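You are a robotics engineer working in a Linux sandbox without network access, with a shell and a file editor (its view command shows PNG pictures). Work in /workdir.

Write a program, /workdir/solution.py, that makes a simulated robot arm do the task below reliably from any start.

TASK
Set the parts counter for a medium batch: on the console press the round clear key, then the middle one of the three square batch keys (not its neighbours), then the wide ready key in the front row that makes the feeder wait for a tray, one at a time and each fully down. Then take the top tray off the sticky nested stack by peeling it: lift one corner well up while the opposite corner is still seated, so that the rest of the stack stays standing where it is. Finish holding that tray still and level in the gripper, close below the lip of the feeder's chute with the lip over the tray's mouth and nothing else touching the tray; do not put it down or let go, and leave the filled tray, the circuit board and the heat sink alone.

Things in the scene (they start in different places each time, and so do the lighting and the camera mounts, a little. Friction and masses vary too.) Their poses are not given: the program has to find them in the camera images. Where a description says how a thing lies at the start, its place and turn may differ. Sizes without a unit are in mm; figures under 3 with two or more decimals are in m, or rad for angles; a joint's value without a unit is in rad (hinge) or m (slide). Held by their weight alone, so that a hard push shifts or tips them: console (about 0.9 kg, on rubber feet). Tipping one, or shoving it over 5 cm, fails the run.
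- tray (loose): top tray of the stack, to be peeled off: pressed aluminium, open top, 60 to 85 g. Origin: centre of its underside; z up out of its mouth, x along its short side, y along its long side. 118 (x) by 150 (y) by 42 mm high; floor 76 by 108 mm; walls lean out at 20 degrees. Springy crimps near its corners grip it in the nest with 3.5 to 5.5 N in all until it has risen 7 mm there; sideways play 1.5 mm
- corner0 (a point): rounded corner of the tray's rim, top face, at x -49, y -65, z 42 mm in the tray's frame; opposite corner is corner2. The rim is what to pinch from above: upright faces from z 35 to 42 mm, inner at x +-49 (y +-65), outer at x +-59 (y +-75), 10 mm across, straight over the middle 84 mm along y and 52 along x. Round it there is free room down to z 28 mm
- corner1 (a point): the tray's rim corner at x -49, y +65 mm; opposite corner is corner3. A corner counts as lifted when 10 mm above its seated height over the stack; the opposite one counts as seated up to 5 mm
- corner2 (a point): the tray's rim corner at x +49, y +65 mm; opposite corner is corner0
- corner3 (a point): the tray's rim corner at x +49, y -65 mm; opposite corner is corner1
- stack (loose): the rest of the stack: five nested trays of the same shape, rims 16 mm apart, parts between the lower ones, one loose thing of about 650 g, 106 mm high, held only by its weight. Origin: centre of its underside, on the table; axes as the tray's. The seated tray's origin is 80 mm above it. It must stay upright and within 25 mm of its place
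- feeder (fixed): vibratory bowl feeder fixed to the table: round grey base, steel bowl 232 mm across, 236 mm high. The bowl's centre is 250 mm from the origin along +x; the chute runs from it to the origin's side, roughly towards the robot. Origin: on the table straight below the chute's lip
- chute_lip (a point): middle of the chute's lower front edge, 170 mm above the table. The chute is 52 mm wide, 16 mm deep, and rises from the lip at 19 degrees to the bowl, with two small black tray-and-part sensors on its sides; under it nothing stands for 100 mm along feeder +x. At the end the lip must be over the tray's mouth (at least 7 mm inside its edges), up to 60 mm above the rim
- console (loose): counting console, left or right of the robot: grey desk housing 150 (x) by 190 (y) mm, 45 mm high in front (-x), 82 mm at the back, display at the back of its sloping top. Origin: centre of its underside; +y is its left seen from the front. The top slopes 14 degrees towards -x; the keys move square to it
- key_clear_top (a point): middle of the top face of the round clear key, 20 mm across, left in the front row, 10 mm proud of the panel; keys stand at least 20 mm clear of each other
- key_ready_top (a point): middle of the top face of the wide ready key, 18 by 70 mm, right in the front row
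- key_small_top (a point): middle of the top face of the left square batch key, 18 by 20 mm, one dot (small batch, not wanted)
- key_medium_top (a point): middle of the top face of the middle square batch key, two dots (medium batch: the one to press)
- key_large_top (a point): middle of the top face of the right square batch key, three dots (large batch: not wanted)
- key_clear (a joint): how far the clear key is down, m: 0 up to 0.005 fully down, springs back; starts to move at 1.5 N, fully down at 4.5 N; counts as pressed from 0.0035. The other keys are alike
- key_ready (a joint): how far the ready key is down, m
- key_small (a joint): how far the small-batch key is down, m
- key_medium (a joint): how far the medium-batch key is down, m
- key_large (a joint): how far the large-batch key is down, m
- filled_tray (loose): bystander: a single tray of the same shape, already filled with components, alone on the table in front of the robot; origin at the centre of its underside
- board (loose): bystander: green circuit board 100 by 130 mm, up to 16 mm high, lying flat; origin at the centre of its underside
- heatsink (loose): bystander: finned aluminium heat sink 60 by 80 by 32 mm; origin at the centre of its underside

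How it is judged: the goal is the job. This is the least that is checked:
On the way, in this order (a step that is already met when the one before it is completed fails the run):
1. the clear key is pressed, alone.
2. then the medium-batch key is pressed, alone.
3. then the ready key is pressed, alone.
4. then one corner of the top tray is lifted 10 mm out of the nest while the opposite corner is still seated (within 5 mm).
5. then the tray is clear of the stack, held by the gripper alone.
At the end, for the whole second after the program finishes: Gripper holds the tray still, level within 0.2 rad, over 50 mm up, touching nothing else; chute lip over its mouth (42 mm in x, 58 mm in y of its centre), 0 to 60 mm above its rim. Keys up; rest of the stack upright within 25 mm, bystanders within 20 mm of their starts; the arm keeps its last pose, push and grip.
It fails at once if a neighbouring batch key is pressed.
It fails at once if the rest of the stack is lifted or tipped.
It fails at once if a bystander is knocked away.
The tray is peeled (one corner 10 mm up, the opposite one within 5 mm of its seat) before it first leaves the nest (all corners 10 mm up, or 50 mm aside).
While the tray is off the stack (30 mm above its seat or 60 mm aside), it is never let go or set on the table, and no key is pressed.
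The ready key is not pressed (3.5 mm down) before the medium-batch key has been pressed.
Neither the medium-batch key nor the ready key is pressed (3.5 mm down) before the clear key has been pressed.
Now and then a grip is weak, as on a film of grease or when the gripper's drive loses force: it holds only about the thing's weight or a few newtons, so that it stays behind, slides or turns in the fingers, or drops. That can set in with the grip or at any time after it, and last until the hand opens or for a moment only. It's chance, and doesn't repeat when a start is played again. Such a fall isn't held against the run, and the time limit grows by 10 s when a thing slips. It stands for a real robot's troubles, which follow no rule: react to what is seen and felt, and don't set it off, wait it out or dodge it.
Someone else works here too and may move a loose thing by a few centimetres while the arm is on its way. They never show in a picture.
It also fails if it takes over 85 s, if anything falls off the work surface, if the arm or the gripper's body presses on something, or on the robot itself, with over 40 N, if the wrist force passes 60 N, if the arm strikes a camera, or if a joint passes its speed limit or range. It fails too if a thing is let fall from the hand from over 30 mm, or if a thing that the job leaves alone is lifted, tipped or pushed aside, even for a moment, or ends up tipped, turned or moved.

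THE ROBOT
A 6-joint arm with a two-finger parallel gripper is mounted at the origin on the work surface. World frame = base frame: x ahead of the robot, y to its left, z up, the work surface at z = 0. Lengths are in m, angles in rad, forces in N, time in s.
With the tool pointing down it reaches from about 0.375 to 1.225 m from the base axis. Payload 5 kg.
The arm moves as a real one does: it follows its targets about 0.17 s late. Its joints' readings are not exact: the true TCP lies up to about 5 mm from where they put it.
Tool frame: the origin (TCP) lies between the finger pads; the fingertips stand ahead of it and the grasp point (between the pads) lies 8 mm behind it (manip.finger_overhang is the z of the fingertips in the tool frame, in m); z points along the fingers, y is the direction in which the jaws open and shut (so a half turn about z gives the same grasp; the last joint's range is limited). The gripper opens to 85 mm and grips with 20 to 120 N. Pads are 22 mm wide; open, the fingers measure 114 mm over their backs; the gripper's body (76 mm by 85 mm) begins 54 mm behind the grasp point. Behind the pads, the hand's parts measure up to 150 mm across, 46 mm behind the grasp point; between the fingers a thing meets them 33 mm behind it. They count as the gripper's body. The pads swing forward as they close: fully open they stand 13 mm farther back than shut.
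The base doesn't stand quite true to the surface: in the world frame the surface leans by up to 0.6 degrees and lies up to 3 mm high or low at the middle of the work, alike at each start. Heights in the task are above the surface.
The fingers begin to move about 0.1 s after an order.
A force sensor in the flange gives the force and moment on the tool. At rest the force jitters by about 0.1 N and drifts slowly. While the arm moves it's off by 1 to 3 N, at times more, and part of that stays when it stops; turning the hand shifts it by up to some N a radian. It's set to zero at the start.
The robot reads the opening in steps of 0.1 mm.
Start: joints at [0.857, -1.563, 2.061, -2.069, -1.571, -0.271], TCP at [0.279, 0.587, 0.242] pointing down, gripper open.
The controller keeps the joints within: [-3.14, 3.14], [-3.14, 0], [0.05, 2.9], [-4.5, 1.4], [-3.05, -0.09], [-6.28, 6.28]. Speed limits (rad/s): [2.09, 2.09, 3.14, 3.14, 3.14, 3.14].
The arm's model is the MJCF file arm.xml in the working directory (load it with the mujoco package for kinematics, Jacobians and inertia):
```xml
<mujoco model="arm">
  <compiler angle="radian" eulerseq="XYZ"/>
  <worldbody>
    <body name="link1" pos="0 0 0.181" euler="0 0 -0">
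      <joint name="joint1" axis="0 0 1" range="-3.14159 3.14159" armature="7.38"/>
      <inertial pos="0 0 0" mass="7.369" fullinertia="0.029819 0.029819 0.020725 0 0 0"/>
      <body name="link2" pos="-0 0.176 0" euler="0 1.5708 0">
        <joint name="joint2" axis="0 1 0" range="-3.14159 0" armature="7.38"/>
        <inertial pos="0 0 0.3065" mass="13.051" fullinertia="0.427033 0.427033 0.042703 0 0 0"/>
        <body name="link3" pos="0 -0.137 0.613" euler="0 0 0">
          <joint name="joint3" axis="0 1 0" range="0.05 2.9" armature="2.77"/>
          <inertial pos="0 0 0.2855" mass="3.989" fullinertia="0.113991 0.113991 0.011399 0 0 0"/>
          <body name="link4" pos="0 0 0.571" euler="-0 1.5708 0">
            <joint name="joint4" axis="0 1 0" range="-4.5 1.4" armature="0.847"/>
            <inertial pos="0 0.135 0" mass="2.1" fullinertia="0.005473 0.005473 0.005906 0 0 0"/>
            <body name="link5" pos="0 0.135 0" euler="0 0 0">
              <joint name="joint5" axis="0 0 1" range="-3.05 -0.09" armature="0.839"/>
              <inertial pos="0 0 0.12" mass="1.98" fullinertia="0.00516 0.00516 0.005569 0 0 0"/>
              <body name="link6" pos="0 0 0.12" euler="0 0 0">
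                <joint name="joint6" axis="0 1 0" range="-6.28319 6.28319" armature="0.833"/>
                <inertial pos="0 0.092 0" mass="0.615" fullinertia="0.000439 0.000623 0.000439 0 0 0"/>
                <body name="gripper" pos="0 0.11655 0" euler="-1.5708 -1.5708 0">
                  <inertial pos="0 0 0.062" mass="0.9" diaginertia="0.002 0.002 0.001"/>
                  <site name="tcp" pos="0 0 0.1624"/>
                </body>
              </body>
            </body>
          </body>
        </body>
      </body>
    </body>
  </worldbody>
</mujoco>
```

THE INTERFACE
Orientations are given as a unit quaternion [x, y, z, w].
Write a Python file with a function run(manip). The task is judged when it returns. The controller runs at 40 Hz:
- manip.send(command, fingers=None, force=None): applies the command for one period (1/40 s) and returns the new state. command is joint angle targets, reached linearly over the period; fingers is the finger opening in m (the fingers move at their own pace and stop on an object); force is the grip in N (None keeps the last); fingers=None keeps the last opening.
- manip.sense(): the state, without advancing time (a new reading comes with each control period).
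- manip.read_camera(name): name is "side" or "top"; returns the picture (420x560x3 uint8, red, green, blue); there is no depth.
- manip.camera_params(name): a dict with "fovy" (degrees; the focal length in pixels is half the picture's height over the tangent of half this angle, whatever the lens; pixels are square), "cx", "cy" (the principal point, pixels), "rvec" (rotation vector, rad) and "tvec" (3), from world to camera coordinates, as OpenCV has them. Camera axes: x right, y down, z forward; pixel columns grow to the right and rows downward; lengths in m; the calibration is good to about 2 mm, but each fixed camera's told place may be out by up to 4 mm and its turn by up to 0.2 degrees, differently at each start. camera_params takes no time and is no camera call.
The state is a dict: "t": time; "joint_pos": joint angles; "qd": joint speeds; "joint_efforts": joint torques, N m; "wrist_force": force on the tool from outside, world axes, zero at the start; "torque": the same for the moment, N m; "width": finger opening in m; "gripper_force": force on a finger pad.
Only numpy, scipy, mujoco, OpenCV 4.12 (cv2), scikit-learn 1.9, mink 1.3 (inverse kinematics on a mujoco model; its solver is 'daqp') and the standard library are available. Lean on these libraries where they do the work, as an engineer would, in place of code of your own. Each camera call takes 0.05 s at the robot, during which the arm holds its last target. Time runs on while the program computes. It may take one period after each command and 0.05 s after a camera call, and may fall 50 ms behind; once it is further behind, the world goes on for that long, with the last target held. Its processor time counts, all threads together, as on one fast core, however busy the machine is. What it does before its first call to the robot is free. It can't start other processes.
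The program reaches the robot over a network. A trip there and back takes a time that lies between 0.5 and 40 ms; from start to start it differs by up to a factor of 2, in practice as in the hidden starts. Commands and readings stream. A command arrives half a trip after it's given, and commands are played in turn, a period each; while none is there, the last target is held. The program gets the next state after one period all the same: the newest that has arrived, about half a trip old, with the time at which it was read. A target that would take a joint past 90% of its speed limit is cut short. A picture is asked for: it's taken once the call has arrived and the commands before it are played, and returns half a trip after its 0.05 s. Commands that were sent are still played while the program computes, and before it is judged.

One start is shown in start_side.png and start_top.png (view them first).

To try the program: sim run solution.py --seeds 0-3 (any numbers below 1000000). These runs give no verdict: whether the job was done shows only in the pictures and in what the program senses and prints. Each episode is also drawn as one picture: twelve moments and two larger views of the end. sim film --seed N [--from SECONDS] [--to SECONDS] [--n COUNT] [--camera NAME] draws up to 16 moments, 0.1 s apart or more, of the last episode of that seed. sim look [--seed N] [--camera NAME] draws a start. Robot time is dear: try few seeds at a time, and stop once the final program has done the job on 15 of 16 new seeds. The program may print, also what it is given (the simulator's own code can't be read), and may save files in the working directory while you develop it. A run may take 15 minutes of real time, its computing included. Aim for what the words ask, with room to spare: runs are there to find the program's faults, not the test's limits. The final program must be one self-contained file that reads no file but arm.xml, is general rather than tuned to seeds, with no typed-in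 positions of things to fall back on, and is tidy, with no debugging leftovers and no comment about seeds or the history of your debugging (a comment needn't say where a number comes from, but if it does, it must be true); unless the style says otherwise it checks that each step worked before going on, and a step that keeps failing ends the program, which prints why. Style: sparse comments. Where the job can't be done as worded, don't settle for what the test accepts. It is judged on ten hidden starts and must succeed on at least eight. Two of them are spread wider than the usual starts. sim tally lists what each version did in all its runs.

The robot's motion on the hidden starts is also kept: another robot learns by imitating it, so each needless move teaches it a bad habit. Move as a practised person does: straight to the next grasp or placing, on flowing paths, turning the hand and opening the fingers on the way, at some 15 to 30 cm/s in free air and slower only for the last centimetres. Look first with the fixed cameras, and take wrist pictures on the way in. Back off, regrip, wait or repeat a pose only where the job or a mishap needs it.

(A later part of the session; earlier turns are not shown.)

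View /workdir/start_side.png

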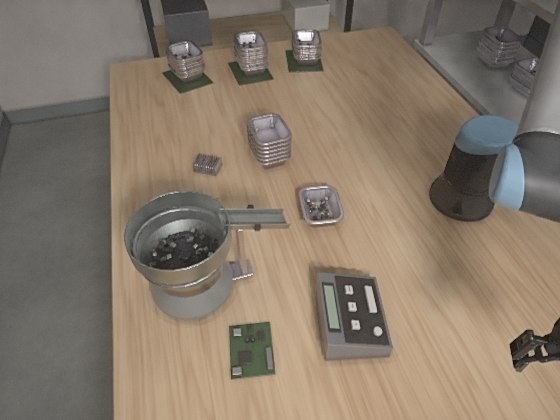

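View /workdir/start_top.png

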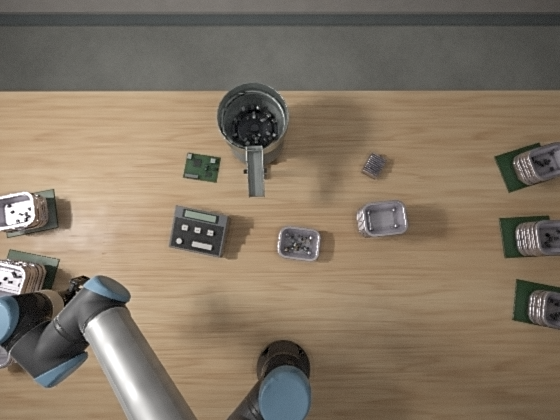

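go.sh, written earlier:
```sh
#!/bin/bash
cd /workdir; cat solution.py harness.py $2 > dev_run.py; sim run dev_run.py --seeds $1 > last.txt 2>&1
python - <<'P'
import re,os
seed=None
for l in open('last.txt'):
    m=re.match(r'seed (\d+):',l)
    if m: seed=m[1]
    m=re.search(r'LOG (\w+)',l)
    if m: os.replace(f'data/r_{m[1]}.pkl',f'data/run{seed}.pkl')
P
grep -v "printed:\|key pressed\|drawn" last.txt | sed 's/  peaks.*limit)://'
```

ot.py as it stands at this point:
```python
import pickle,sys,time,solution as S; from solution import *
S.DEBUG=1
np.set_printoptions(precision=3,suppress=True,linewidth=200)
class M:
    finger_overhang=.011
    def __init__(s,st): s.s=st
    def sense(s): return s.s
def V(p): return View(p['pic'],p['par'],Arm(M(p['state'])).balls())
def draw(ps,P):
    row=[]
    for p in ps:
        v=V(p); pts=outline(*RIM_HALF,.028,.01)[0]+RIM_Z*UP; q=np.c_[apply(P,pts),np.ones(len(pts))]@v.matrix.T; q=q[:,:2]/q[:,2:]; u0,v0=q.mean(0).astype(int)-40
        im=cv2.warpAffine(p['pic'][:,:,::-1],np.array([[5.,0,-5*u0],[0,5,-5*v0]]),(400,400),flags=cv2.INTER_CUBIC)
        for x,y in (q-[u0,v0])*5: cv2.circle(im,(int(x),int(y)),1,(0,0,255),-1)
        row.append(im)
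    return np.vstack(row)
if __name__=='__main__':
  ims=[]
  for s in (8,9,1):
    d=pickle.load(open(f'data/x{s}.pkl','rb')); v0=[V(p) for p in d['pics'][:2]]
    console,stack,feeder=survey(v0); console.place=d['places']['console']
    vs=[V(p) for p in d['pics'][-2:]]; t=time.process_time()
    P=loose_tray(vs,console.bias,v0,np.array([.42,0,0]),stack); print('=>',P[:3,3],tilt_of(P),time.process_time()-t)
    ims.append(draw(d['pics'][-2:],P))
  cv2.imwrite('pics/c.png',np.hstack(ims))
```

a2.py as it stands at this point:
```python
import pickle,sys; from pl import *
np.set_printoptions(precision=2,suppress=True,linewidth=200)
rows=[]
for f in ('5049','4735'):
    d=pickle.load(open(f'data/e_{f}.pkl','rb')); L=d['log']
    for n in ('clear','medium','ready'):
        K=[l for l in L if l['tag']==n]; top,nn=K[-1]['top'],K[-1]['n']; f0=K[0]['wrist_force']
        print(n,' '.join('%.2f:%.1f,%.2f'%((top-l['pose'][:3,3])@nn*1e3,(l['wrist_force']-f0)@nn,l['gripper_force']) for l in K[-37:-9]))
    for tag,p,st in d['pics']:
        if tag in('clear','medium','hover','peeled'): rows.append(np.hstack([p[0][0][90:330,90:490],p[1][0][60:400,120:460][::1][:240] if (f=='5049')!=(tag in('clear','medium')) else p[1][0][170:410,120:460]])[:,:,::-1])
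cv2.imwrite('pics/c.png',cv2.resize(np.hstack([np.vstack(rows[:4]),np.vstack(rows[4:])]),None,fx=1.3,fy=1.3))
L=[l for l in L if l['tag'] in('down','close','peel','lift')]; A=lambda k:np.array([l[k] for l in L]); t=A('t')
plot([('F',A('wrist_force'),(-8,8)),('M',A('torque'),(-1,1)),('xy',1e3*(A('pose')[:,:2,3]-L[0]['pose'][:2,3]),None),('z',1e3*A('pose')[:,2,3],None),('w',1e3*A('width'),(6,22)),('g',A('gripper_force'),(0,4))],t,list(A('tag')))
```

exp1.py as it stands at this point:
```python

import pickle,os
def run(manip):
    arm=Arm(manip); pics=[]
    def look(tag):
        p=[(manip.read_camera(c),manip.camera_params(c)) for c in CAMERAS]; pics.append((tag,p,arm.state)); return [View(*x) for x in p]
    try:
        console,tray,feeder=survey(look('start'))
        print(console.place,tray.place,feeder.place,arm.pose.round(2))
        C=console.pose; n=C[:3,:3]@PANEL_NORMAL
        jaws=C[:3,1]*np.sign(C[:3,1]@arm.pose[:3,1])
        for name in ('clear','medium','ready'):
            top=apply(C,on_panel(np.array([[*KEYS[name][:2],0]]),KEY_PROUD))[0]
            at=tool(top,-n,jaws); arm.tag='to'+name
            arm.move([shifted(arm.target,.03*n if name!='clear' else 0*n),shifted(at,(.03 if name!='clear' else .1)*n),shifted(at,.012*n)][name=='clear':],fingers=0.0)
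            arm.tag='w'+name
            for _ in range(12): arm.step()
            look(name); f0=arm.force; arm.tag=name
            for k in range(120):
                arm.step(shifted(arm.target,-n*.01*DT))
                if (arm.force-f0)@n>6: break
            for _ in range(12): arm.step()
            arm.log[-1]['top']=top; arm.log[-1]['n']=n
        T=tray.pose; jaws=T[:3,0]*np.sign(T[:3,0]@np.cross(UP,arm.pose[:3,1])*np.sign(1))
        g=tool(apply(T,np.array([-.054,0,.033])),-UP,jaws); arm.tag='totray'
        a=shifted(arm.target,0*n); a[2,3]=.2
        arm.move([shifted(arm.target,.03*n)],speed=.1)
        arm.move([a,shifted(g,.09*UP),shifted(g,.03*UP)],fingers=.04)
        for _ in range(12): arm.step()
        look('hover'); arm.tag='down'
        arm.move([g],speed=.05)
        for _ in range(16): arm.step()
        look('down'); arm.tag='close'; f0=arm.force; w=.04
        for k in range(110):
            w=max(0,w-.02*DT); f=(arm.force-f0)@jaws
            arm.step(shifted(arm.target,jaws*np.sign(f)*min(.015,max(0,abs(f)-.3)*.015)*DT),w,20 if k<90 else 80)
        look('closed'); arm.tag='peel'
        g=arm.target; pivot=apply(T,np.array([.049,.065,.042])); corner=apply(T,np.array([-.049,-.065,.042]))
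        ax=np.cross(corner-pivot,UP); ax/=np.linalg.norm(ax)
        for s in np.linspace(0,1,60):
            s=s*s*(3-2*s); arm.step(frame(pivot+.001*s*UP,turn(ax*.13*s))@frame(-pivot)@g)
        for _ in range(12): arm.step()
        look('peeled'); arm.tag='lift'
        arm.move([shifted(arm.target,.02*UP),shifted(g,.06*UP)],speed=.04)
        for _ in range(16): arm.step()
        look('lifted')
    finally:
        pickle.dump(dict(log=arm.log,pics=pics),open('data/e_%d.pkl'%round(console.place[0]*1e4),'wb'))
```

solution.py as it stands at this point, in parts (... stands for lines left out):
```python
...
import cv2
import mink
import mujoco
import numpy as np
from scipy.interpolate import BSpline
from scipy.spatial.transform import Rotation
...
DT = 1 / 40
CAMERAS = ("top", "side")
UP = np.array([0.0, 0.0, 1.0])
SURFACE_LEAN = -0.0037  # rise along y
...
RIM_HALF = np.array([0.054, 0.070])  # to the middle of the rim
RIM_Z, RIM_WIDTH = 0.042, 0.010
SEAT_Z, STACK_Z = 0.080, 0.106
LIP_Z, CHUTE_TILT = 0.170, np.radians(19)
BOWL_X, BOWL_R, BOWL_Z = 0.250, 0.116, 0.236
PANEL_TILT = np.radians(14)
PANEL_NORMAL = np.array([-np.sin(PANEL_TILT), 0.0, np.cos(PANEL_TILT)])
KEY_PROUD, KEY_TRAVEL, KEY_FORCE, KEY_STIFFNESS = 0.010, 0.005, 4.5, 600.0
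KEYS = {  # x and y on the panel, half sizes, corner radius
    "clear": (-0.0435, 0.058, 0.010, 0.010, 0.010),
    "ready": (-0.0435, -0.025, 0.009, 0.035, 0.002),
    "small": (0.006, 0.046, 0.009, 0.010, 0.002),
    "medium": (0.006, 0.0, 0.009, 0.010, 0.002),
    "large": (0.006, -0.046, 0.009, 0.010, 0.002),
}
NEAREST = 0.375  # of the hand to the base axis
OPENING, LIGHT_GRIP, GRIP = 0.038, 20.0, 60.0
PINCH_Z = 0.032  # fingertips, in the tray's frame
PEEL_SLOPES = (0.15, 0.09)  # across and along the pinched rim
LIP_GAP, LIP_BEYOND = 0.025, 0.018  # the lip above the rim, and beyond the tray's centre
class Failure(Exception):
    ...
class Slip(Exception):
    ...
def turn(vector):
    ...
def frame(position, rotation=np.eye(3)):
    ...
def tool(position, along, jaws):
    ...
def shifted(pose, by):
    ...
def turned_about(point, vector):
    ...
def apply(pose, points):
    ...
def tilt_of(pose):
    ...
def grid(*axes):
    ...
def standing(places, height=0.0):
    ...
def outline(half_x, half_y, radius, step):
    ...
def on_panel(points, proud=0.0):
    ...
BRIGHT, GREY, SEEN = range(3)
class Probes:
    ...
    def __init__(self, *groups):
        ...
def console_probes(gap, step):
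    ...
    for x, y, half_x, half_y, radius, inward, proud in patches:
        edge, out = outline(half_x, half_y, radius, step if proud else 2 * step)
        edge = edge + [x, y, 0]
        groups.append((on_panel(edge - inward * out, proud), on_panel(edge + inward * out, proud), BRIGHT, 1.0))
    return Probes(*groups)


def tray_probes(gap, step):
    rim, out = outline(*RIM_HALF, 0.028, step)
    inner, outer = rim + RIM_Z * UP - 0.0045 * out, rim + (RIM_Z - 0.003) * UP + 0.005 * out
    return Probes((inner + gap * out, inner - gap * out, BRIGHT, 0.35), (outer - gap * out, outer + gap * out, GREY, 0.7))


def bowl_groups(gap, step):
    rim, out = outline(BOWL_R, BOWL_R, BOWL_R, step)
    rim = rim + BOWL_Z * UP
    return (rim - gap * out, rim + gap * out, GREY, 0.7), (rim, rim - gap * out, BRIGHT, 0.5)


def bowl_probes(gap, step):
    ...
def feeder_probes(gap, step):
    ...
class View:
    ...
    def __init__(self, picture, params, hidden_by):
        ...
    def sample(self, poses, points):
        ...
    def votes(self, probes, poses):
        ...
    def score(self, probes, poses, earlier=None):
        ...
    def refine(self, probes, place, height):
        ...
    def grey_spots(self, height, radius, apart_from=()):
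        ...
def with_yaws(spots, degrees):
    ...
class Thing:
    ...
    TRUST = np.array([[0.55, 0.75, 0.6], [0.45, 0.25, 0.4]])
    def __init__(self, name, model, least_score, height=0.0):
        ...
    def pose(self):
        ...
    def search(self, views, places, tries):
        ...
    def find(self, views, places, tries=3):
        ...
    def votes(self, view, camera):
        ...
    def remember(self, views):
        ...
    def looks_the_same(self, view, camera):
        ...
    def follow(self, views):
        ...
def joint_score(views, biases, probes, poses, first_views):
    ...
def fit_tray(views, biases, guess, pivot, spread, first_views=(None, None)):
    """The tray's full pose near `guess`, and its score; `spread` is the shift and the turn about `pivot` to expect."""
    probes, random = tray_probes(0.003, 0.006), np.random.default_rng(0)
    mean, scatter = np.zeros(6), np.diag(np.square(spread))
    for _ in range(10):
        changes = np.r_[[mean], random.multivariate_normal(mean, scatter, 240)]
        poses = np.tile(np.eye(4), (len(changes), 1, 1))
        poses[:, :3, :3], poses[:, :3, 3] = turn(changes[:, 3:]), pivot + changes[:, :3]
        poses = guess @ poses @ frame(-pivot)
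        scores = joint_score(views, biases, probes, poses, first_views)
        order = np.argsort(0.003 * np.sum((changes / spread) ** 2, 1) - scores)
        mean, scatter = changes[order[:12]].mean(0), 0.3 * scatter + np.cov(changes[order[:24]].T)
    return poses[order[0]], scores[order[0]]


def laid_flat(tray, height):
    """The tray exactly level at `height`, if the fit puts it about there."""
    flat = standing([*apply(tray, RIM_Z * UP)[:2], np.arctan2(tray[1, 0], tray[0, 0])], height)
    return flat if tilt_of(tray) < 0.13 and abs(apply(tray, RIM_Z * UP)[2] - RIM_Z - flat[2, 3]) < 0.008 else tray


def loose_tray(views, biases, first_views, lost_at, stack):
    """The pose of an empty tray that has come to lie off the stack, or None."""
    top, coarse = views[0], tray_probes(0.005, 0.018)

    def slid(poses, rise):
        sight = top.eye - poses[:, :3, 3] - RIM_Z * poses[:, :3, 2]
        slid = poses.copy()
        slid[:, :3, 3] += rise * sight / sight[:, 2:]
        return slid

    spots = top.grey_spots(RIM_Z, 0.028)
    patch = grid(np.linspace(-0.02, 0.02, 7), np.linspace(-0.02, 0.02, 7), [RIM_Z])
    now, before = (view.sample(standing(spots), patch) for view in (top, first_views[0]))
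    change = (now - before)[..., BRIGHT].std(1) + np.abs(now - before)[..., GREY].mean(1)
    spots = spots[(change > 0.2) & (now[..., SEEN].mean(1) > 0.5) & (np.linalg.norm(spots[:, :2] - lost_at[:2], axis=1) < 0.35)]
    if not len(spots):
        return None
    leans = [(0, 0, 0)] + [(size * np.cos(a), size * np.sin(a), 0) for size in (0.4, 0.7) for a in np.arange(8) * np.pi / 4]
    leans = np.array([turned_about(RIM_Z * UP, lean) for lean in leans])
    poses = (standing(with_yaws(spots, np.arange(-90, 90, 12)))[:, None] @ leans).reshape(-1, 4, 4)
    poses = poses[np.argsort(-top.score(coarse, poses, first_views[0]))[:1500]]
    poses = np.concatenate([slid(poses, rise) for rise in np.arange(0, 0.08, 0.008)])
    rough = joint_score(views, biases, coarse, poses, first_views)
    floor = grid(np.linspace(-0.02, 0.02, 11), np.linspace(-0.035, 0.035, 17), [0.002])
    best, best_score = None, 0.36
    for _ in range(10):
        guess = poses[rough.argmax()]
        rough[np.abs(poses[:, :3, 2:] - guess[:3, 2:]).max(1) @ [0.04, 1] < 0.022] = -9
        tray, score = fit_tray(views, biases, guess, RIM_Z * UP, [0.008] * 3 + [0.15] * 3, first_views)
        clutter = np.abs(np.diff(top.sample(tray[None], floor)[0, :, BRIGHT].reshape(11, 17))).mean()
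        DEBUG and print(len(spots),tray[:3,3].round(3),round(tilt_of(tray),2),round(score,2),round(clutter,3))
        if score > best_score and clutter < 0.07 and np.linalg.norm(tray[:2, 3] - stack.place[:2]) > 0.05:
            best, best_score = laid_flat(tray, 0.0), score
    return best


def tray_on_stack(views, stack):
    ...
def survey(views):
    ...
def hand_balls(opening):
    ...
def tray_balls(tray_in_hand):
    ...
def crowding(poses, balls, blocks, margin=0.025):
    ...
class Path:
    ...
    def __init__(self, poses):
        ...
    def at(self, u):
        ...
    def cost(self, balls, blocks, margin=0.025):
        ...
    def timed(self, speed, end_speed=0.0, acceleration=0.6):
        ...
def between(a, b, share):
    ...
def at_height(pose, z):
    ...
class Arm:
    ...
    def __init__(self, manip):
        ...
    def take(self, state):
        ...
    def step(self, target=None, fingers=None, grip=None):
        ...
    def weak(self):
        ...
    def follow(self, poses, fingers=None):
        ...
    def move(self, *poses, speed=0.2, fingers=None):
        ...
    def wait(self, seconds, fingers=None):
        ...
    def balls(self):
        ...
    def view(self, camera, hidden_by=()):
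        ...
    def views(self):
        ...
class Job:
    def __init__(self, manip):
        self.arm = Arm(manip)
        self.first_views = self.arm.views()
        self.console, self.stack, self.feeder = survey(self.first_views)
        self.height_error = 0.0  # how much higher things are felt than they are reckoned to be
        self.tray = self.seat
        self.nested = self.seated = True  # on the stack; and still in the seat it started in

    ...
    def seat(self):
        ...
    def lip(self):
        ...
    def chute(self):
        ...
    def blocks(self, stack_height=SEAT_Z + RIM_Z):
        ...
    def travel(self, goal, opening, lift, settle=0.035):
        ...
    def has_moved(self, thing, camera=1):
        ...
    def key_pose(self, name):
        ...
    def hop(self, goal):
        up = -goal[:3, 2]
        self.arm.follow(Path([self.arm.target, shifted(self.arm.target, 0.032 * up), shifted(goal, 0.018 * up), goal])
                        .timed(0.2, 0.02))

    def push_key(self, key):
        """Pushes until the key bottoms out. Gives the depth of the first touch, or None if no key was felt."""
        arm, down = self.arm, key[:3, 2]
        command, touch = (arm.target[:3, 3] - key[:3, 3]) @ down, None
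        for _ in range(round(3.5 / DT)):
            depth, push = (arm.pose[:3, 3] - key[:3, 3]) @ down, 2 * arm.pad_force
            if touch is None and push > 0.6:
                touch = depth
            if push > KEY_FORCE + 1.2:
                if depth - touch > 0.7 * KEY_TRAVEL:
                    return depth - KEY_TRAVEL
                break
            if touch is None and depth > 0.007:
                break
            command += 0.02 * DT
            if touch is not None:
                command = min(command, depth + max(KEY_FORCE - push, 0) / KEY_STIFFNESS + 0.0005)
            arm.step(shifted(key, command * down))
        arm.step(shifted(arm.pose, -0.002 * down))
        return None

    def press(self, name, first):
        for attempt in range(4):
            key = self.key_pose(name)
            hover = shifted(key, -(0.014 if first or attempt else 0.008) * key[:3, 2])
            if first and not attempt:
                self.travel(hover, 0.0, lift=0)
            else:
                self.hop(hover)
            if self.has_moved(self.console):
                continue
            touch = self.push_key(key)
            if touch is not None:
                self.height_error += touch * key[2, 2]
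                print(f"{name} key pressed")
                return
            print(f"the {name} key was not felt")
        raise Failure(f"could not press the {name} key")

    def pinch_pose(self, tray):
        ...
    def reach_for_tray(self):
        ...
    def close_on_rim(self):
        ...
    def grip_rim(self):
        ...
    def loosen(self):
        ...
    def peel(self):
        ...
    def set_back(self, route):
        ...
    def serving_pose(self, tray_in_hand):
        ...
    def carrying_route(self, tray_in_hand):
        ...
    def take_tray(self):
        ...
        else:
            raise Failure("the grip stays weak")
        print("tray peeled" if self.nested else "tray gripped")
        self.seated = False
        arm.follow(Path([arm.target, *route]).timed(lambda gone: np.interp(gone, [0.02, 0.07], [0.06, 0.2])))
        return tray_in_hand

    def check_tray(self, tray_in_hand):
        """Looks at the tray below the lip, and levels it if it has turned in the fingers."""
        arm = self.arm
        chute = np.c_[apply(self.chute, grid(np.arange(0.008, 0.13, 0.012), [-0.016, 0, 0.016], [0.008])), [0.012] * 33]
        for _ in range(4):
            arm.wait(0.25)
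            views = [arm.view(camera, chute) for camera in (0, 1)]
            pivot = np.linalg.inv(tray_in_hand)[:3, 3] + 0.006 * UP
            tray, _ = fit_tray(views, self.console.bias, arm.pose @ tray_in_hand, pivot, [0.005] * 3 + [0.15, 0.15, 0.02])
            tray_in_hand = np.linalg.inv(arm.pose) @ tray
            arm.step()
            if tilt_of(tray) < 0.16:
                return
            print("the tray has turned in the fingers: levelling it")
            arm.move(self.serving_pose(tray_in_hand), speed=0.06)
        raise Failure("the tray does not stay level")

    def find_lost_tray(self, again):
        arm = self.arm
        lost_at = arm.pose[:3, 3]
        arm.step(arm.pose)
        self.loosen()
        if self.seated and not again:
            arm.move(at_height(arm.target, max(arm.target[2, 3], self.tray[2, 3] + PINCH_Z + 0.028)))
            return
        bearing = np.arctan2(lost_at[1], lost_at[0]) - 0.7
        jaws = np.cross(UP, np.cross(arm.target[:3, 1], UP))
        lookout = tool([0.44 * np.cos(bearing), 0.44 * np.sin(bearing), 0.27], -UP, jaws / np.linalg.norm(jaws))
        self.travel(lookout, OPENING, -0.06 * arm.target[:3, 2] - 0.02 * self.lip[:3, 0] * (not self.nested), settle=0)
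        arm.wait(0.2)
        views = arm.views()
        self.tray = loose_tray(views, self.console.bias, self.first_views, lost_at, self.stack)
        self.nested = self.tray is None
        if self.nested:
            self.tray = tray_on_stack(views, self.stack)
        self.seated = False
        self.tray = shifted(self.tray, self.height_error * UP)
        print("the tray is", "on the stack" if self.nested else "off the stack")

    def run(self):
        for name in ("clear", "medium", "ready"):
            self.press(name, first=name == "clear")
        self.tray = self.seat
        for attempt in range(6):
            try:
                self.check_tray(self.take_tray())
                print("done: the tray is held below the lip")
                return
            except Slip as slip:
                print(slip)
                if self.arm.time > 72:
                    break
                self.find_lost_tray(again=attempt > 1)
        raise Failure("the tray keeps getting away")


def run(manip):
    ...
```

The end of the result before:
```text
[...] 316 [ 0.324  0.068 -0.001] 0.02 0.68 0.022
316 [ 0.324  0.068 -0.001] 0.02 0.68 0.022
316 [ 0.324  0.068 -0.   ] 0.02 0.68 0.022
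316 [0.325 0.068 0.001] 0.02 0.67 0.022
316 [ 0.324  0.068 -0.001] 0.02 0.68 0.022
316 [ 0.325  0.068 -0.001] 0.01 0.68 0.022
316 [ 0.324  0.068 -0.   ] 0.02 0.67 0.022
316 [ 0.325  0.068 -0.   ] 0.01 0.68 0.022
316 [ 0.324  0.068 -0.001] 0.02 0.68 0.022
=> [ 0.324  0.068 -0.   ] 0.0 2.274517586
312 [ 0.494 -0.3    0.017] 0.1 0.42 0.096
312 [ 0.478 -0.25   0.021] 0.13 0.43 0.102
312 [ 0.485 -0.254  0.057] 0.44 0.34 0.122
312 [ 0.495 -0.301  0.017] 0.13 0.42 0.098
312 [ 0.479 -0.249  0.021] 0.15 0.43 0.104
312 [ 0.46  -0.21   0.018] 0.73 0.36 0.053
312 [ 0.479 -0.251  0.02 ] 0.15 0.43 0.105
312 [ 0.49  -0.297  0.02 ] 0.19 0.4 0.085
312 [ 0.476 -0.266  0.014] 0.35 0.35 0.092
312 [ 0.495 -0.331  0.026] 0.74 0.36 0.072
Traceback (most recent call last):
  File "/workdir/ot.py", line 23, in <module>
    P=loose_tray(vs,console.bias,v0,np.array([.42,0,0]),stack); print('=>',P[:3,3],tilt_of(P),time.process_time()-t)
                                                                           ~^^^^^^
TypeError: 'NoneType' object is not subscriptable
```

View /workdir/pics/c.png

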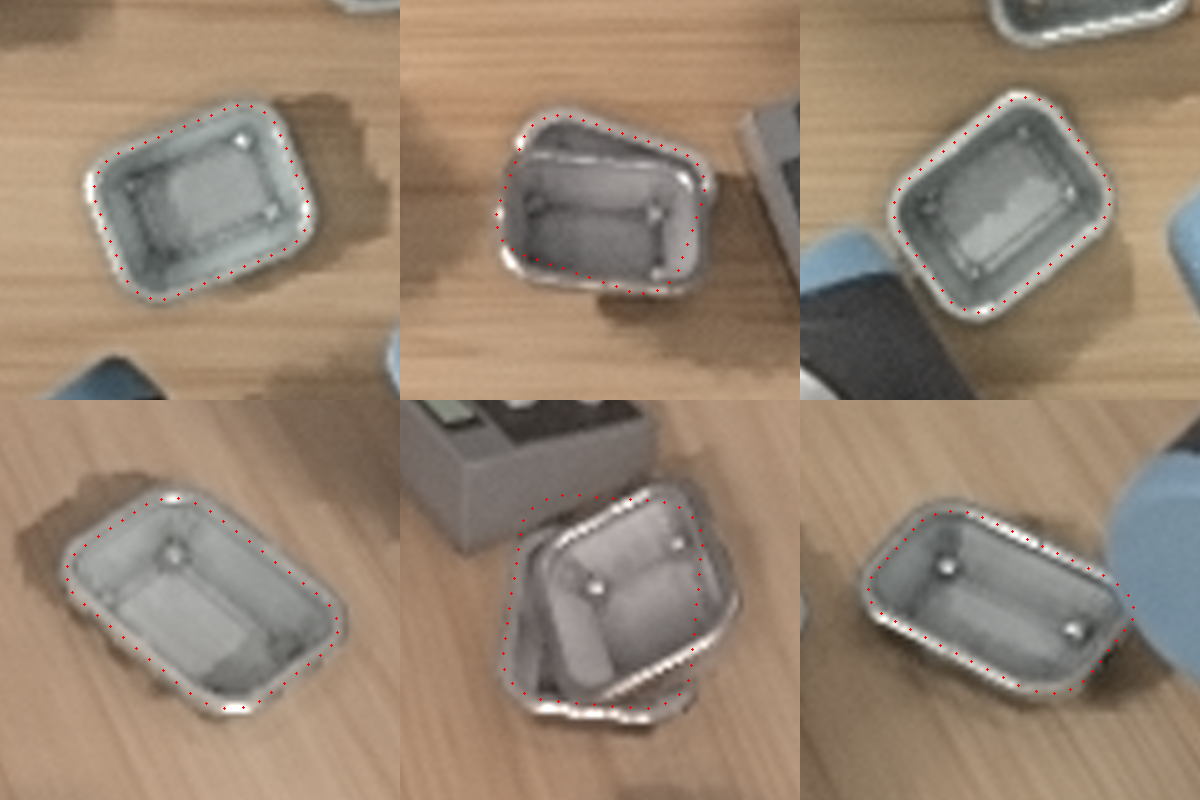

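```bash
cd /workdir; python - <<'E'
s=open('solution.py').read()
s=s.replace("lost_at, stack):","lost_at, console, stack):").replace("spots = top.grey_spots(RIM_Z, 0.028)","spots = top.grey_spots(RIM_Z, 0.028, [(console.place, 0.12), (stack.place, 0.07)])[::2]").replace("lost_at, self.stack)","lost_at, self.console, self.stack)")
s=s.replace("for _ in range(10):\n        guess","for _ in range(7):\n        guess")
open('solution.py','w').write(s)
E
sed -i 's/,stack); print/,console,stack); print/' ot.py; OPENBLAS_NUM_THREADS=1 python ot.py
```

View /workdir/pics/c.png

```text
53 [ 0.324  0.068 -0.   ] 0.02 0.68 0.022
53 [ 0.324  0.068 -0.001] 0.01 0.68 0.022
53 [ 0.324  0.068 -0.   ] 0.02 0.68 0.022
53 [ 0.323  0.068 -0.001] 0.02 0.68 0.022
53 [0.325 0.068 0.001] 0.02 0.67 0.022
53 [ 0.324  0.068 -0.   ] 0.01 0.68 0.022
53 [ 0.324  0.068 -0.001] 0.02 0.68 0.022
=> [ 0.324  0.069 -0.   ] 0.0 0.8160943569999999
51 [ 0.478 -0.028  0.041] 0.4 0.25 0.039
51 [ 0.469 -0.065  0.044] 0.6 0.28 0.027
51 [ 0.47  -0.063  0.045] 0.59 0.27 0.026
51 [ 0.448 -0.052  0.038] 0.69 0.3 0.041
51 [ 0.469 -0.065  0.042] 0.58 0.27 0.027
51 [ 0.449 -0.063  0.022] 0.84 0.24 0.04
51 [ 0.481 -0.022  0.08 ] 0.64 0.26 0.037
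Traceback (most recent call last):
  File "/workdir/ot.py", line 23, in <module>
    P=loose_tray(vs,console.bias,v0,np.array([.42,0,0]),console,stack); print('=>',P[:3,3],tilt_of(P),time.process_time()-t)
                                                                                   ~^^^^^^
TypeError: 'NoneType' object is not subscriptable
```

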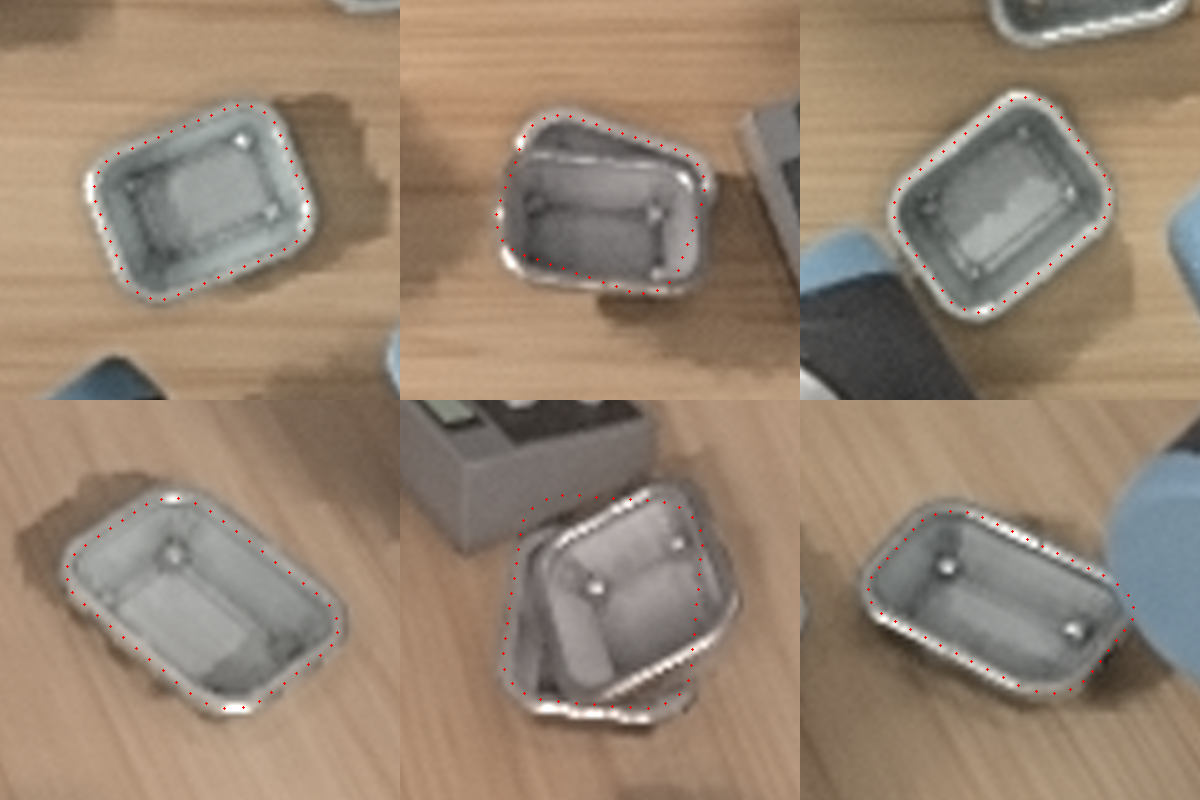

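```bash
cd /workdir; cat > ot2.py <<'E'
from ot import *
d=pickle.load(open('data/x9.pkl','rb')); v0=[V(p) for p in d['pics'][:2]]
console,stack,feeder=survey(v0); vs=[V(p) for p in d['pics'][-2:]]
rng=np.random.default_rng(1); R=[]
for k in range(300):
    g=frame(np.array([.455,-.055,.07])+rng.normal(size=3)*.012,turn([*rng.normal(size=2)*.5,0])@turn([0,0,rng.normal()*.4]))@frame(-RIM_Z*UP)
    P,sc=fit_tray(vs,console.bias,g,RIM_Z*UP,[.01]*3+[.2]*3,v0); R.append((sc,P))
R.sort(key=lambda r:-r[0]); out=[]
for sc,P in R:
    if all(np.abs(P[:3,2]-Q[:3,2]).max()>.1 or np.abs(P[:3,3]-Q[:3,3]).max()>.01 for Q in out): out.append(P); print(sc,P[:3,3],P[:3,2])
    if len(out)==4: break
cv2.imwrite('pics/c.png',np.hstack([draw(d['pics'][-2:],P) for P in out]))
E
OPENBLAS_NUM_THREADS=1 python ot2.py
```

View /workdir/pics/c.png

```text
0.30667868 [ 0.413 -0.048  0.078] [0.951 0.304 0.05 ]
0.30657333 [ 0.414 -0.048  0.051] [0.956 0.288 0.061]
0.30121446 [ 0.447 -0.055  0.036] [0.636 0.125 0.762]
0.27604797 [ 0.468 -0.065  0.044] [0.162 0.544 0.823]
```

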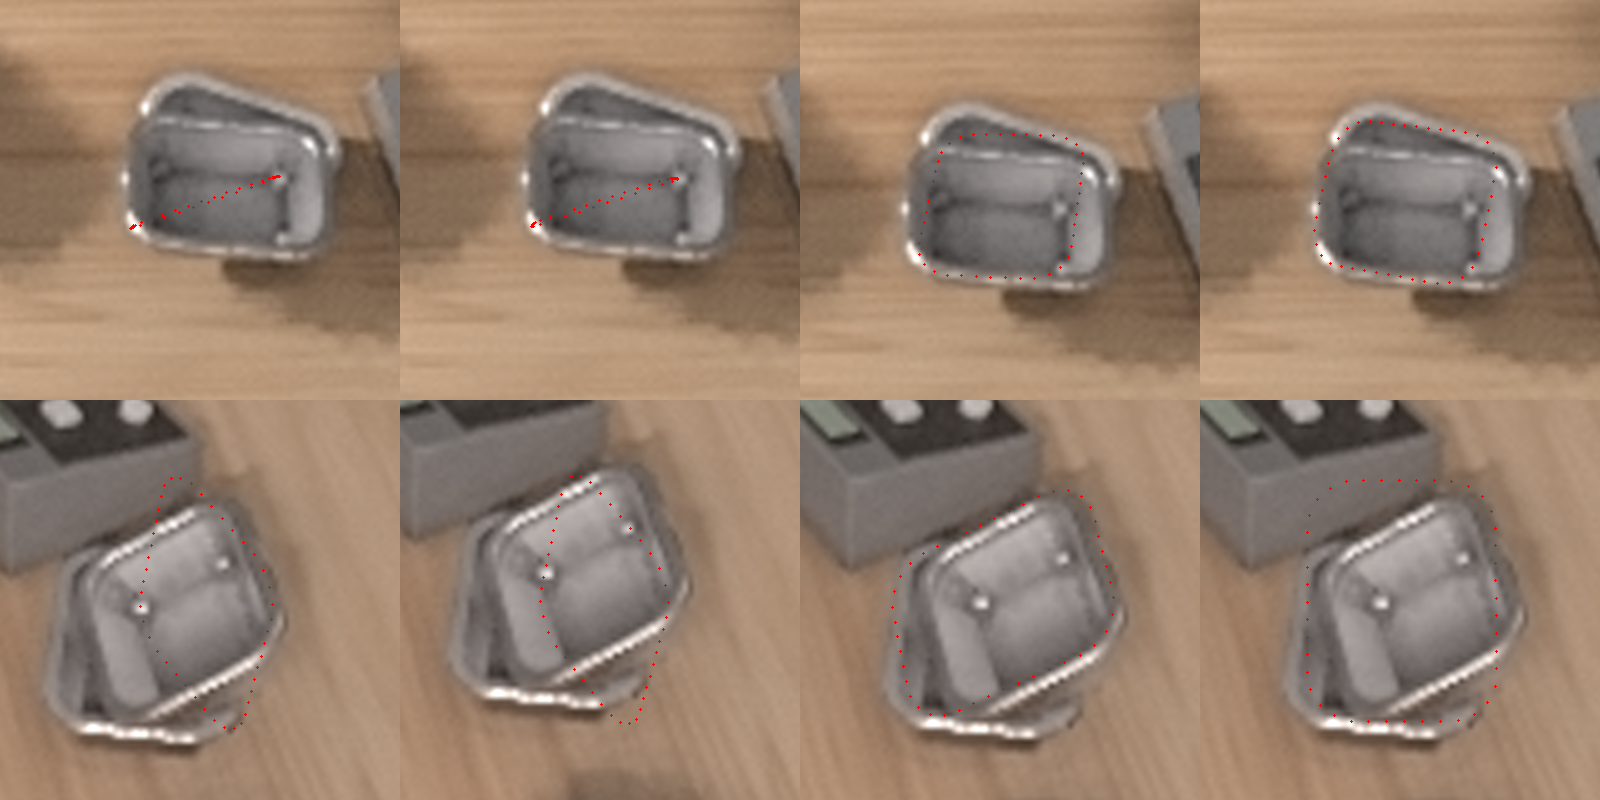

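```bash
cd /workdir; cat > ot3.py <<'E'
import solution as S
from solution import *
def tp(gap,step):
    rim, out = outline(*RIM_HALF, 0.028, step)
    inner, outer = rim + RIM_Z * UP - 0.0045 * out, rim + (RIM_Z - 0.003) * UP + 0.005 * out
    return Probes((inner + gap * out, inner - gap * out, BRIGHT, 0.2), (outer - gap * out, outer + gap * out, GREY, 0.7),(outer - gap * out+.002*UP, outer + gap * out, BRIGHT, 0.25))
sv=S.survey
def survey2(v):
    r=sv(v); S.tray_probes=tp; return r
S.survey=survey2
exec(open('ot2.py').read().replace("R.append((sc,P))","P[2,2]>.55 and R.append((sc,P))").replace('range(300)','range(150)'))
E
OPENBLAS_NUM_THREADS=1 python ot3.py
```

View /workdir/pics/c.png

```text
0.3781536 [ 0.441 -0.041  0.044] [ 0.523 -0.159  0.837]
0.31423002 [ 0.442 -0.041  0.042] [ 0.408 -0.169  0.897]
0.30842108 [ 0.489 -0.03   0.044] [-0.66  -0.469  0.586]
0.27136853 [ 0.448 -0.058  0.033] [0.638 0.133 0.759]
```

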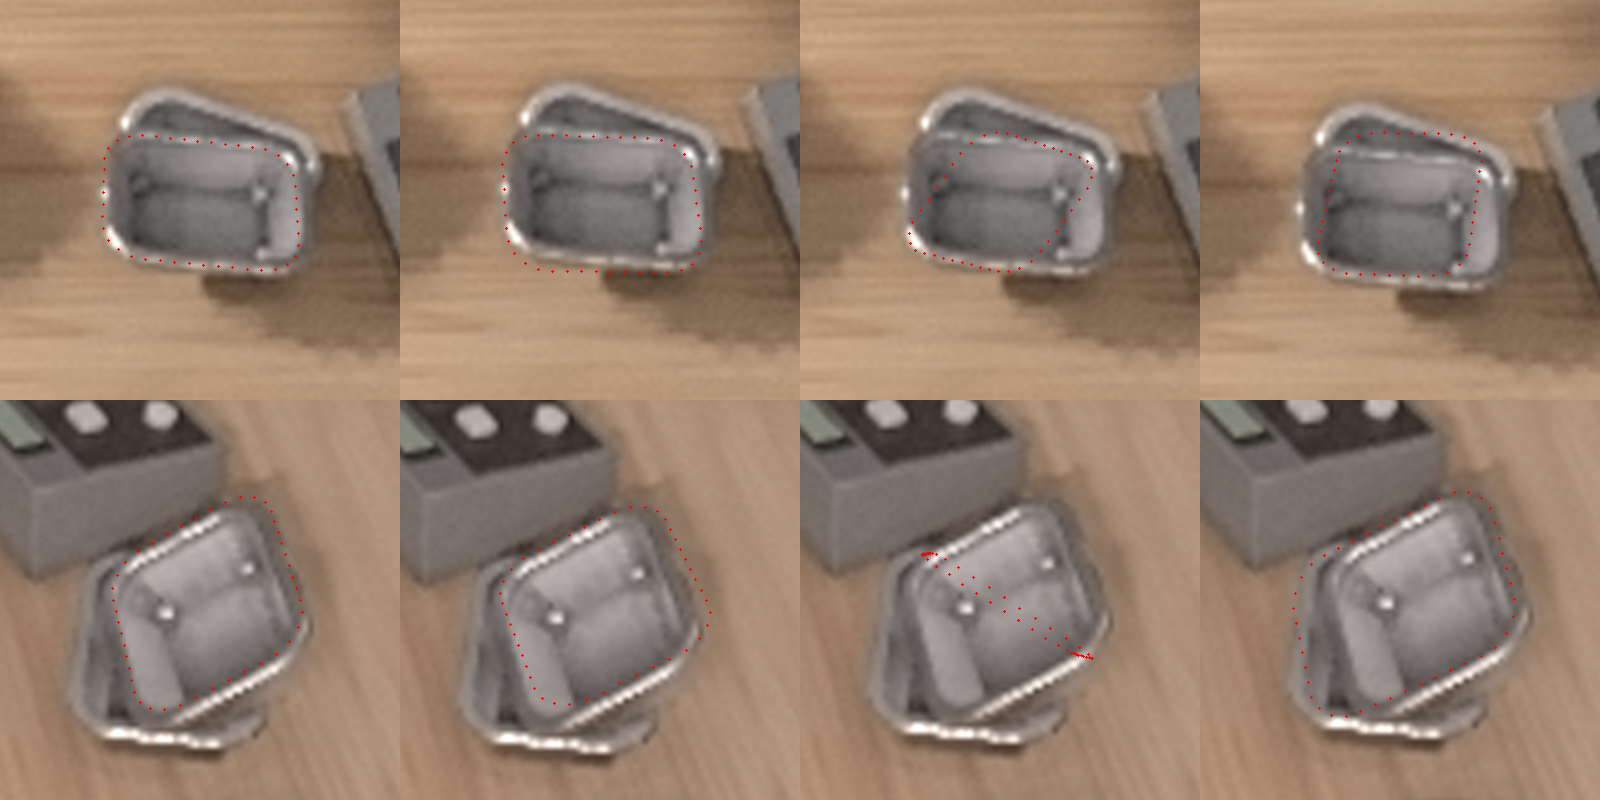

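```bash
cd /workdir; python - <<'E'
s=open('solution.py').read()
a=s.index('def tray_probes'); b=s.index('def bowl_groups')
s=s[:a]+'''def tray_probes(gap, step, among_things=False):
    rim, out = outline(*RIM_HALF, 0.028, step)
    inner, outer = rim + RIM_Z * UP - 0.0045 * out, rim + (RIM_Z - 0.003) * UP + 0.005 * out
    groups = [(inner + gap * out, inner - gap * out, BRIGHT, 0.2 if among_things else 0.35),
              (outer - gap * out, outer + gap * out, GREY, 0.7)]
    if among_things:
        groups.append((outer - gap * out + 0.002 * UP, outer + gap * out, BRIGHT, 0.25))
    return Probes(*groups)


'''+s[b:]
s=s.replace("    probes, random = tray_probes(0.003, 0.006), np.random.default_rng(0)","    probes, random = tray_probes(0.003, 0.006, first_views[0] is not None), np.random.default_rng(0)")
s=s.replace("top, coarse = views[0], tray_probes(0.005, 0.018)","top, coarse = views[0], tray_probes(0.0045, 0.018, True)").replace("None, 0.36","None, 0.3")
open('solution.py','w').write(s)
E
OPENBLAS_NUM_THREADS=1 python ot.py
cat > mv.py <<'E'
from ot import *
rng=np.random.default_rng(0)
cases=[]
for f in ('5049','4735'):
    d=pickle.load(open(f'data/e_{f}.pkl','rb')); g=lambda tag:[[dict(pic=a,par=b,state=st) for a,b in p] for t,p,st in d['pics'] if t==tag][0]
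    cases.append((f,g('start'),g('hover')))
for s in (8,9,1):
    d=pickle.load(open(f'data/x{s}.pkl','rb')); cases.append((s,d['pics'][:2],[p for p in d['pics'] if p['tag']=='_p'][:2]))
for n,p0,p1 in cases:
    v0=[V(p) for p in p0]; v1=[V(p) for p in p1]; c,st,fe=survey(v0); true=st.place.copy(); E=[]
    print(n,st.scores,[st.looks_the_same(v1[k],k) for k in(0,1)],[st.votes(v1[k],k)[1].mean().round(2) for k in(0,1)]); same=0
    for k in range(20):
        a=rng.uniform(0,7); r=rng.uniform(.012,.05); st.place=true+[r*np.cos(a),r*np.sin(a),rng.uniform(-.2,.2)]
        st.place,keep=true,st.place; st.remember(v0); st.place=keep; same+=st.looks_the_same(v1[1],1)
        t=time.process_time(); st.follow(v1); E.append((st.place-true)*[1e3,1e3,57.3])
    print('   err mean',np.mean(E,0),'max',np.abs(E).max(0),'missed',same,st.scores,round(time.process_time()-t,3))
E
OPENBLAS_NUM_THREADS=1 python mv.py; python - <<'E'
import pickle
for s in (1,2,3,4,6,11,8,9): print(s,[(p['cam'],round(p['state']['t'],1)) for p in pickle.load(open(f'/workdir/data/run{s}.pkl','rb'))['pics'] if p['tag']=='has_moved'])
E
```

```text
53 [ 0.324  0.069 -0.001] 0.0 0.78 0.022
53 [ 0.325  0.068 -0.001] 0.01 0.78 0.022
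53 [ 0.325  0.069 -0.   ] 0.02 0.78 0.022
53 [ 0.325  0.069 -0.001] 0.01 0.78 0.022
53 [ 0.325  0.069 -0.   ] 0.02 0.78 0.022
53 [ 0.324  0.069 -0.001] 0.01 0.78 0.022
53 [ 0.324  0.068 -0.001] 0.01 0.78 0.022
=> [ 0.324  0.068 -0.   ] 0.0 1.2587724599999999
51 [ 0.461 -0.037  0.048] 0.41 0.25 0.043
51 [ 0.479 -0.029  0.042] 0.39 0.25 0.037
51 [ 0.491 -0.037  0.001] 0.7 0.25 0.029
51 [ 0.482 -0.061  0.01 ] 0.13 0.23 0.044
51 [ 0.472 -0.062  0.042] 0.51 0.23 0.027
51 [ 0.442 -0.039  0.047] 0.59 0.38 0.027
51 [ 0.442 -0.046  0.029] 0.6 0.23 0.021
=> [ 0.442 -0.039  0.047] 0.5904683434721194 1.343234657
35 [ 0.247 -0.01  -0.001] 0.02 1.17 0.017
35 [ 0.247 -0.01  -0.001] 0.02 1.17 0.017
35 [ 0.247 -0.01  -0.001] 0.01 1.18 0.018
35 [ 0.248 -0.01  -0.001] 0.02 1.17 0.018
35 [ 0.248 -0.01  -0.001] 0.01 1.18 0.018
35 [ 0.247 -0.012 -0.001] 0.04 1.13 0.019
35 [0.25  0.001 0.024] 0.3 0.75 0.021
=> [ 0.248 -0.01   0.   ] 0.0 1.2930649890000003
5049 [0.403 0.163] [np.True_, np.True_] [np.float64(0.42), np.float64(0.74)]
   err mean [-0.339  0.708 -1.054] max [0.739 1.065 2.175] missed 0 [0.452 0.177] 0.031
4735 [0.514 0.375] [np.False_, np.True_] [np.float64(0.71), np.float64(0.76)]
   err mean [-0.345  0.358  0.773] max [0.574 0.668 1.355] missed 0 [0.465 0.352] 0.042
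8 [0.453 0.436] [np.False_, np.True_] [np.float64(0.62), np.float64(0.79)]
   err mean [0.633 2.298 1.658] max [0.904 2.506 1.879] missed 0 [0.297 0.455] 0.028
9 [0.409 0.362] [np.True_, np.True_] [np.float64(0.46), np.float64(0.57)]
   err mean [-0.889  0.788  0.841] max [1.079 0.964 1.281] missed 0 [0.395 0.386] 0.04
1 [0.451 0.262] [np.True_, np.True_] [np.float64(0.57), np.float64(0.76)]
   err mean [-1.094 -0.917 -1.363] max [1.274 1.109 2.069] missed 0 [0.491 0.285] 0.029
1 [('side', 2.2), ('side', 4.3), ('side', 6.1), ('side', 9.8)]
2 [('side', 2.1), ('top', 2.1), ('side', 3.0), ('side', 5.0), ('side', 6.8), ('side', 10.4)]
3 [('side', 2.1), ('top', 2.2), ('side', 3.1), ('side', 5.2), ('side', 7.0), ('side', 10.5)]
4 [('side', 2.0), ('side', 4.2), ('side', 6.0), ('side', 10.0)]
6 [('side', 3.8), ('side', 5.8), ('side', 7.6), ('side', 11.3)]
11 [('side', 3.7), ('side', 5.7), ('side', 7.4), ('side', 11.0)]
8 [('side', 4.0), ('top', 4.1), ('side', 5.0), ('side', 7.1), ('side', 8.9), ('side', 12.8)]
9 [('side', 4.0), ('top', 4.0), ('side', 4.9), ('side', 6.8), ('side', 8.7), ('side', 12.5)]
```

```bash
cd /workdir; python - <<'E'
s=open('solution.py').read()
s=s.replace("for _ in range(7):\n        guess","for _ in range(16):\n        if best_score > 0.55:\n            break\n        guess")
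s=s.replace('''        up = -goal[:3, 2]
        self.arm.follow(Path([self.arm.target, shifted(self.arm.target, 0.032 * up), shifted(goal, 0.018 * up), goal])
                        .timed(0.2, 0.02))
''','''        start, up = self.arm.target, -goal[:3, 2]
        rise = 0.008 + 1.8 * max((goal - start)[:3, 3] @ up, 0)
        self.arm.follow(Path([start, shifted(start, rise * up), shifted(goal, rise / 2 * up), goal]).timed(0.2, 0.02))
''')
s=s.replace("command += 0.02 * DT","command += np.interp(command, [-0.011, -0.007], [0.06, 0.02]) * DT")
s=s.replace("(0.014 if first or attempt else 0.008)","(0.02 if first or attempt else 0.008)")
s=s.replace("self.height_error = 0.0  #","self.height_error = 0.002  #")
open('solution.py','w').write(s)
E
cat >> harness.py <<'E'
_ft=fit_tray
def fit_tray(v,b,g,p,sp,*a):
    P,sc=_ft(v,b,g,p,sp,*a)
    if sp[-1]==0.02: print('  in hand',Rotation.from_matrix(g[:3,:3].T@P[:3,:3]).as_rotvec().round(2),'score %.2f'%sc)
    return P,sc
_run0=_run
def _run(r):
    _run0(r); g=np.array([(l['t'],l['gripper_force']) for l in r.log if l['tag'] in('peel','take_tray','check_tray','set_back')]).reshape(-1,2); w=g[g[:,1]<40]
    if len(w): print('  WEAK from %.1f to %.1f, median %.1f N'%(w[0,0],w[-1,0],np.median(w[:,1])))
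    if r.job and r.job.arm.holding and r.job.arm.weak:
        try: r.job.arm.wait(3)
        except Slip: print('  fell after the end')
        r.job.arm.views()
E
time ./go.sh 12-21
```

```text
seed 12: ran (19.11 s, 0.15 s of it while the program computed)
 {'wrist_N': 15.29, 'joint_speed': 0.45}
    12.0   centring 0.0 mm, width 10.0, pad 19, dz 2.2
    13.5 tray peeled
    17.8   in hand [-0.02  0.08  0.  ] score 0.52
    17.8 done: the tray is held below the lip
    LOG f452 console [ 0.526  0.322 -0.308] stack [ 0.42  -0.398 -0.003] feeder [ 0.738  0.134 -0.067]
seed 13: ran (18.9 s, 0.1 s of it while the program computed)
 {'wrist_N': 15.46, 'joint_speed': 0.35}; upsets: ['console was moved 32 mm at 1.2 s']
    1.9 the console has been moved
    12.7   centring -3.3 mm, width 10.0, pad 19, dz 2.0
    14.2 tray peeled
    17.6   in hand [-0.02  0.05  0.  ] score 0.48
    17.6 done: the tray is held below the lip
    LOG 6ddc console [ 0.508  0.304 -0.398] stack [ 0.489 -0.37   0.309] feeder [ 0.843 -0.077 -0.065]
seed 14: ran (22.59 s, 0.16 s of it while the program computed)
 {'wrist_N': 16.87, 'joint_speed': 0.41}
    13.5   centring 1.5 mm, width 9.3, pad 19, dz 3.0
    15.0 tray peeled
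    18.1   in hand [-0.11  0.05 -0.01] score 0.47
    18.1 done: the tray is held below the lip
    18.1   WEAK from 17.2 to 18.1, median 10.8 N
    LOG beab console [ 0.509 -0.29   0.171] stack [ 0.562  0.224 -0.411] feeder [ 0.938 -0.07  -0.059]
seed 15: ran (19.85 s, 0.08 s of it while the program computed)
 {'wrist_N': 16.75, 'joint_speed': 0.39}
    13.7   centring 2.9 mm, width 9.9, pad 19, dz 2.3
    15.2 tray peeled
    18.5   in hand [-0.08  0.05 -0.  ] score 0.44
    18.5 done: the tray is held below the lip
    LOG 9a3a console [ 0.503 -0.317 -0.125] stack [0.437 0.297 0.151] feeder [ 0.835 -0.116 -0.205]
seed 16: ran (20.19 s, 0.11 s of it while the program computed)
 {'wrist_N': 17.87, 'joint_speed': 0.33}; upsets: ['console was moved 20 mm at 1.2 s']
    2.0 the console has been moved
    11.9   centring 0.0 mm, width 9.6, pad 19, dz 2.1
    12.3 the grip is weak: gripping again
    14.2   centring 0.8 mm, width 9.6, pad 19, dz 2.1
    15.8 tray peeled
    18.9   in hand [0.   0.05 0.01] score 0.45
    18.9 done: the tray is held below the lip
    18.9   WEAK from 12.2 to 12.3, median 4.7 N
    LOG 33e8 console [0.493 0.309 0.283] stack [ 0.595 -0.233  0.668] feeder [0.916 0.01  0.049]
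seed 17: ran (19.95 s, 0.14 s of it while the program computed)
 {'wrist_N': 15.81, 'joint_speed': 0.43}
    13.5   centring 3.2 mm, width 9.7, pad 19, dz 2.4
    15.1 tray peeled
    18.6   in hand [-0.1   0.01  0.  ] score 0.48
    18.6 done: the tray is held below the lip
    LOG ae45 console [ 0.481 -0.3    0.091] stack [0.449 0.303 0.309] feeder [ 0.882 -0.102 -0.077]
seed 18: ran (19.25 s, 0.11 s of it while the program computed)
 {'wrist_N': 16.23, 'joint_speed': 0.38}; upsets: ['console was moved 35 mm at 3.3 s']
    3.9 the console has been moved
    13.6   centring 0.0 mm, width 9.3, pad 19, dz 2.7
    15.2 tray peeled
    17.9   in hand [-0.05  0.04 -0.01] score 0.49
    17.9 done: the tray is held below the lip
    LOG 4252 console [ 0.56  -0.27   0.058] stack [0.589 0.231 0.184] feeder [ 0.912 -0.117 -0.393]
seed 19: ran (20.27 s, 0.17 s of it while the program computed)
 {'wrist_N': 16.53, 'joint_speed': 0.41}
    13.8   centring -1.1 mm, width 9.3, pad 19, dz 3.8
    15.3 tray peeled
    18.9   in hand [-0.11  0.01  0.  ] score 0.44
    19.0 done: the tray is held below the lip
    LOG eb9f console [ 0.493 -0.277  0.032] stack [0.481 0.411 0.268] feeder [ 0.846 -0.075 -0.172]
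seed 20: ran (21.3 s, 0.13 s of it while the program computed)
 {'wrist_N': 15.44, 'joint_speed': 0.44}; upsets: ['console was moved 26 mm at 3.2 s']
    4.1 the console has been moved
    14.8   centring 1.1 mm, width 9.3, pad 20, dz 3.3
    16.3 tray peeled
    20.0   in hand [-0.12 -0.02  0.  ] score 0.51
    20.0 done: the tray is held below the lip
    LOG 4456 console [ 0.475 -0.313  0.386] stack [ 0.542  0.337 -0.066] feeder [ 0.925 -0.086 -0.011]
seed 21: ran (18.82 s, 0.1 s of it while the program computed)
 {'wrist_N': 16.18, 'joint_speed': 0.35}
    13.1   centring 0.0 mm, width 9.7, pad 19, dz 2.2
    14.7 tray peeled
    17.5   in hand [-0.09  0.04  0.  ] score 0.41
    17.5 done: the tray is held below the lip
    LOG 0844 console [ 0.509 -0.257 -0.312] stack [0.529 0.325 0.117] feeder [ 0.855  0.06  -0.102]
10 run

real	2m7.783s
user	0m0.062s
sys	0m0.028s
```

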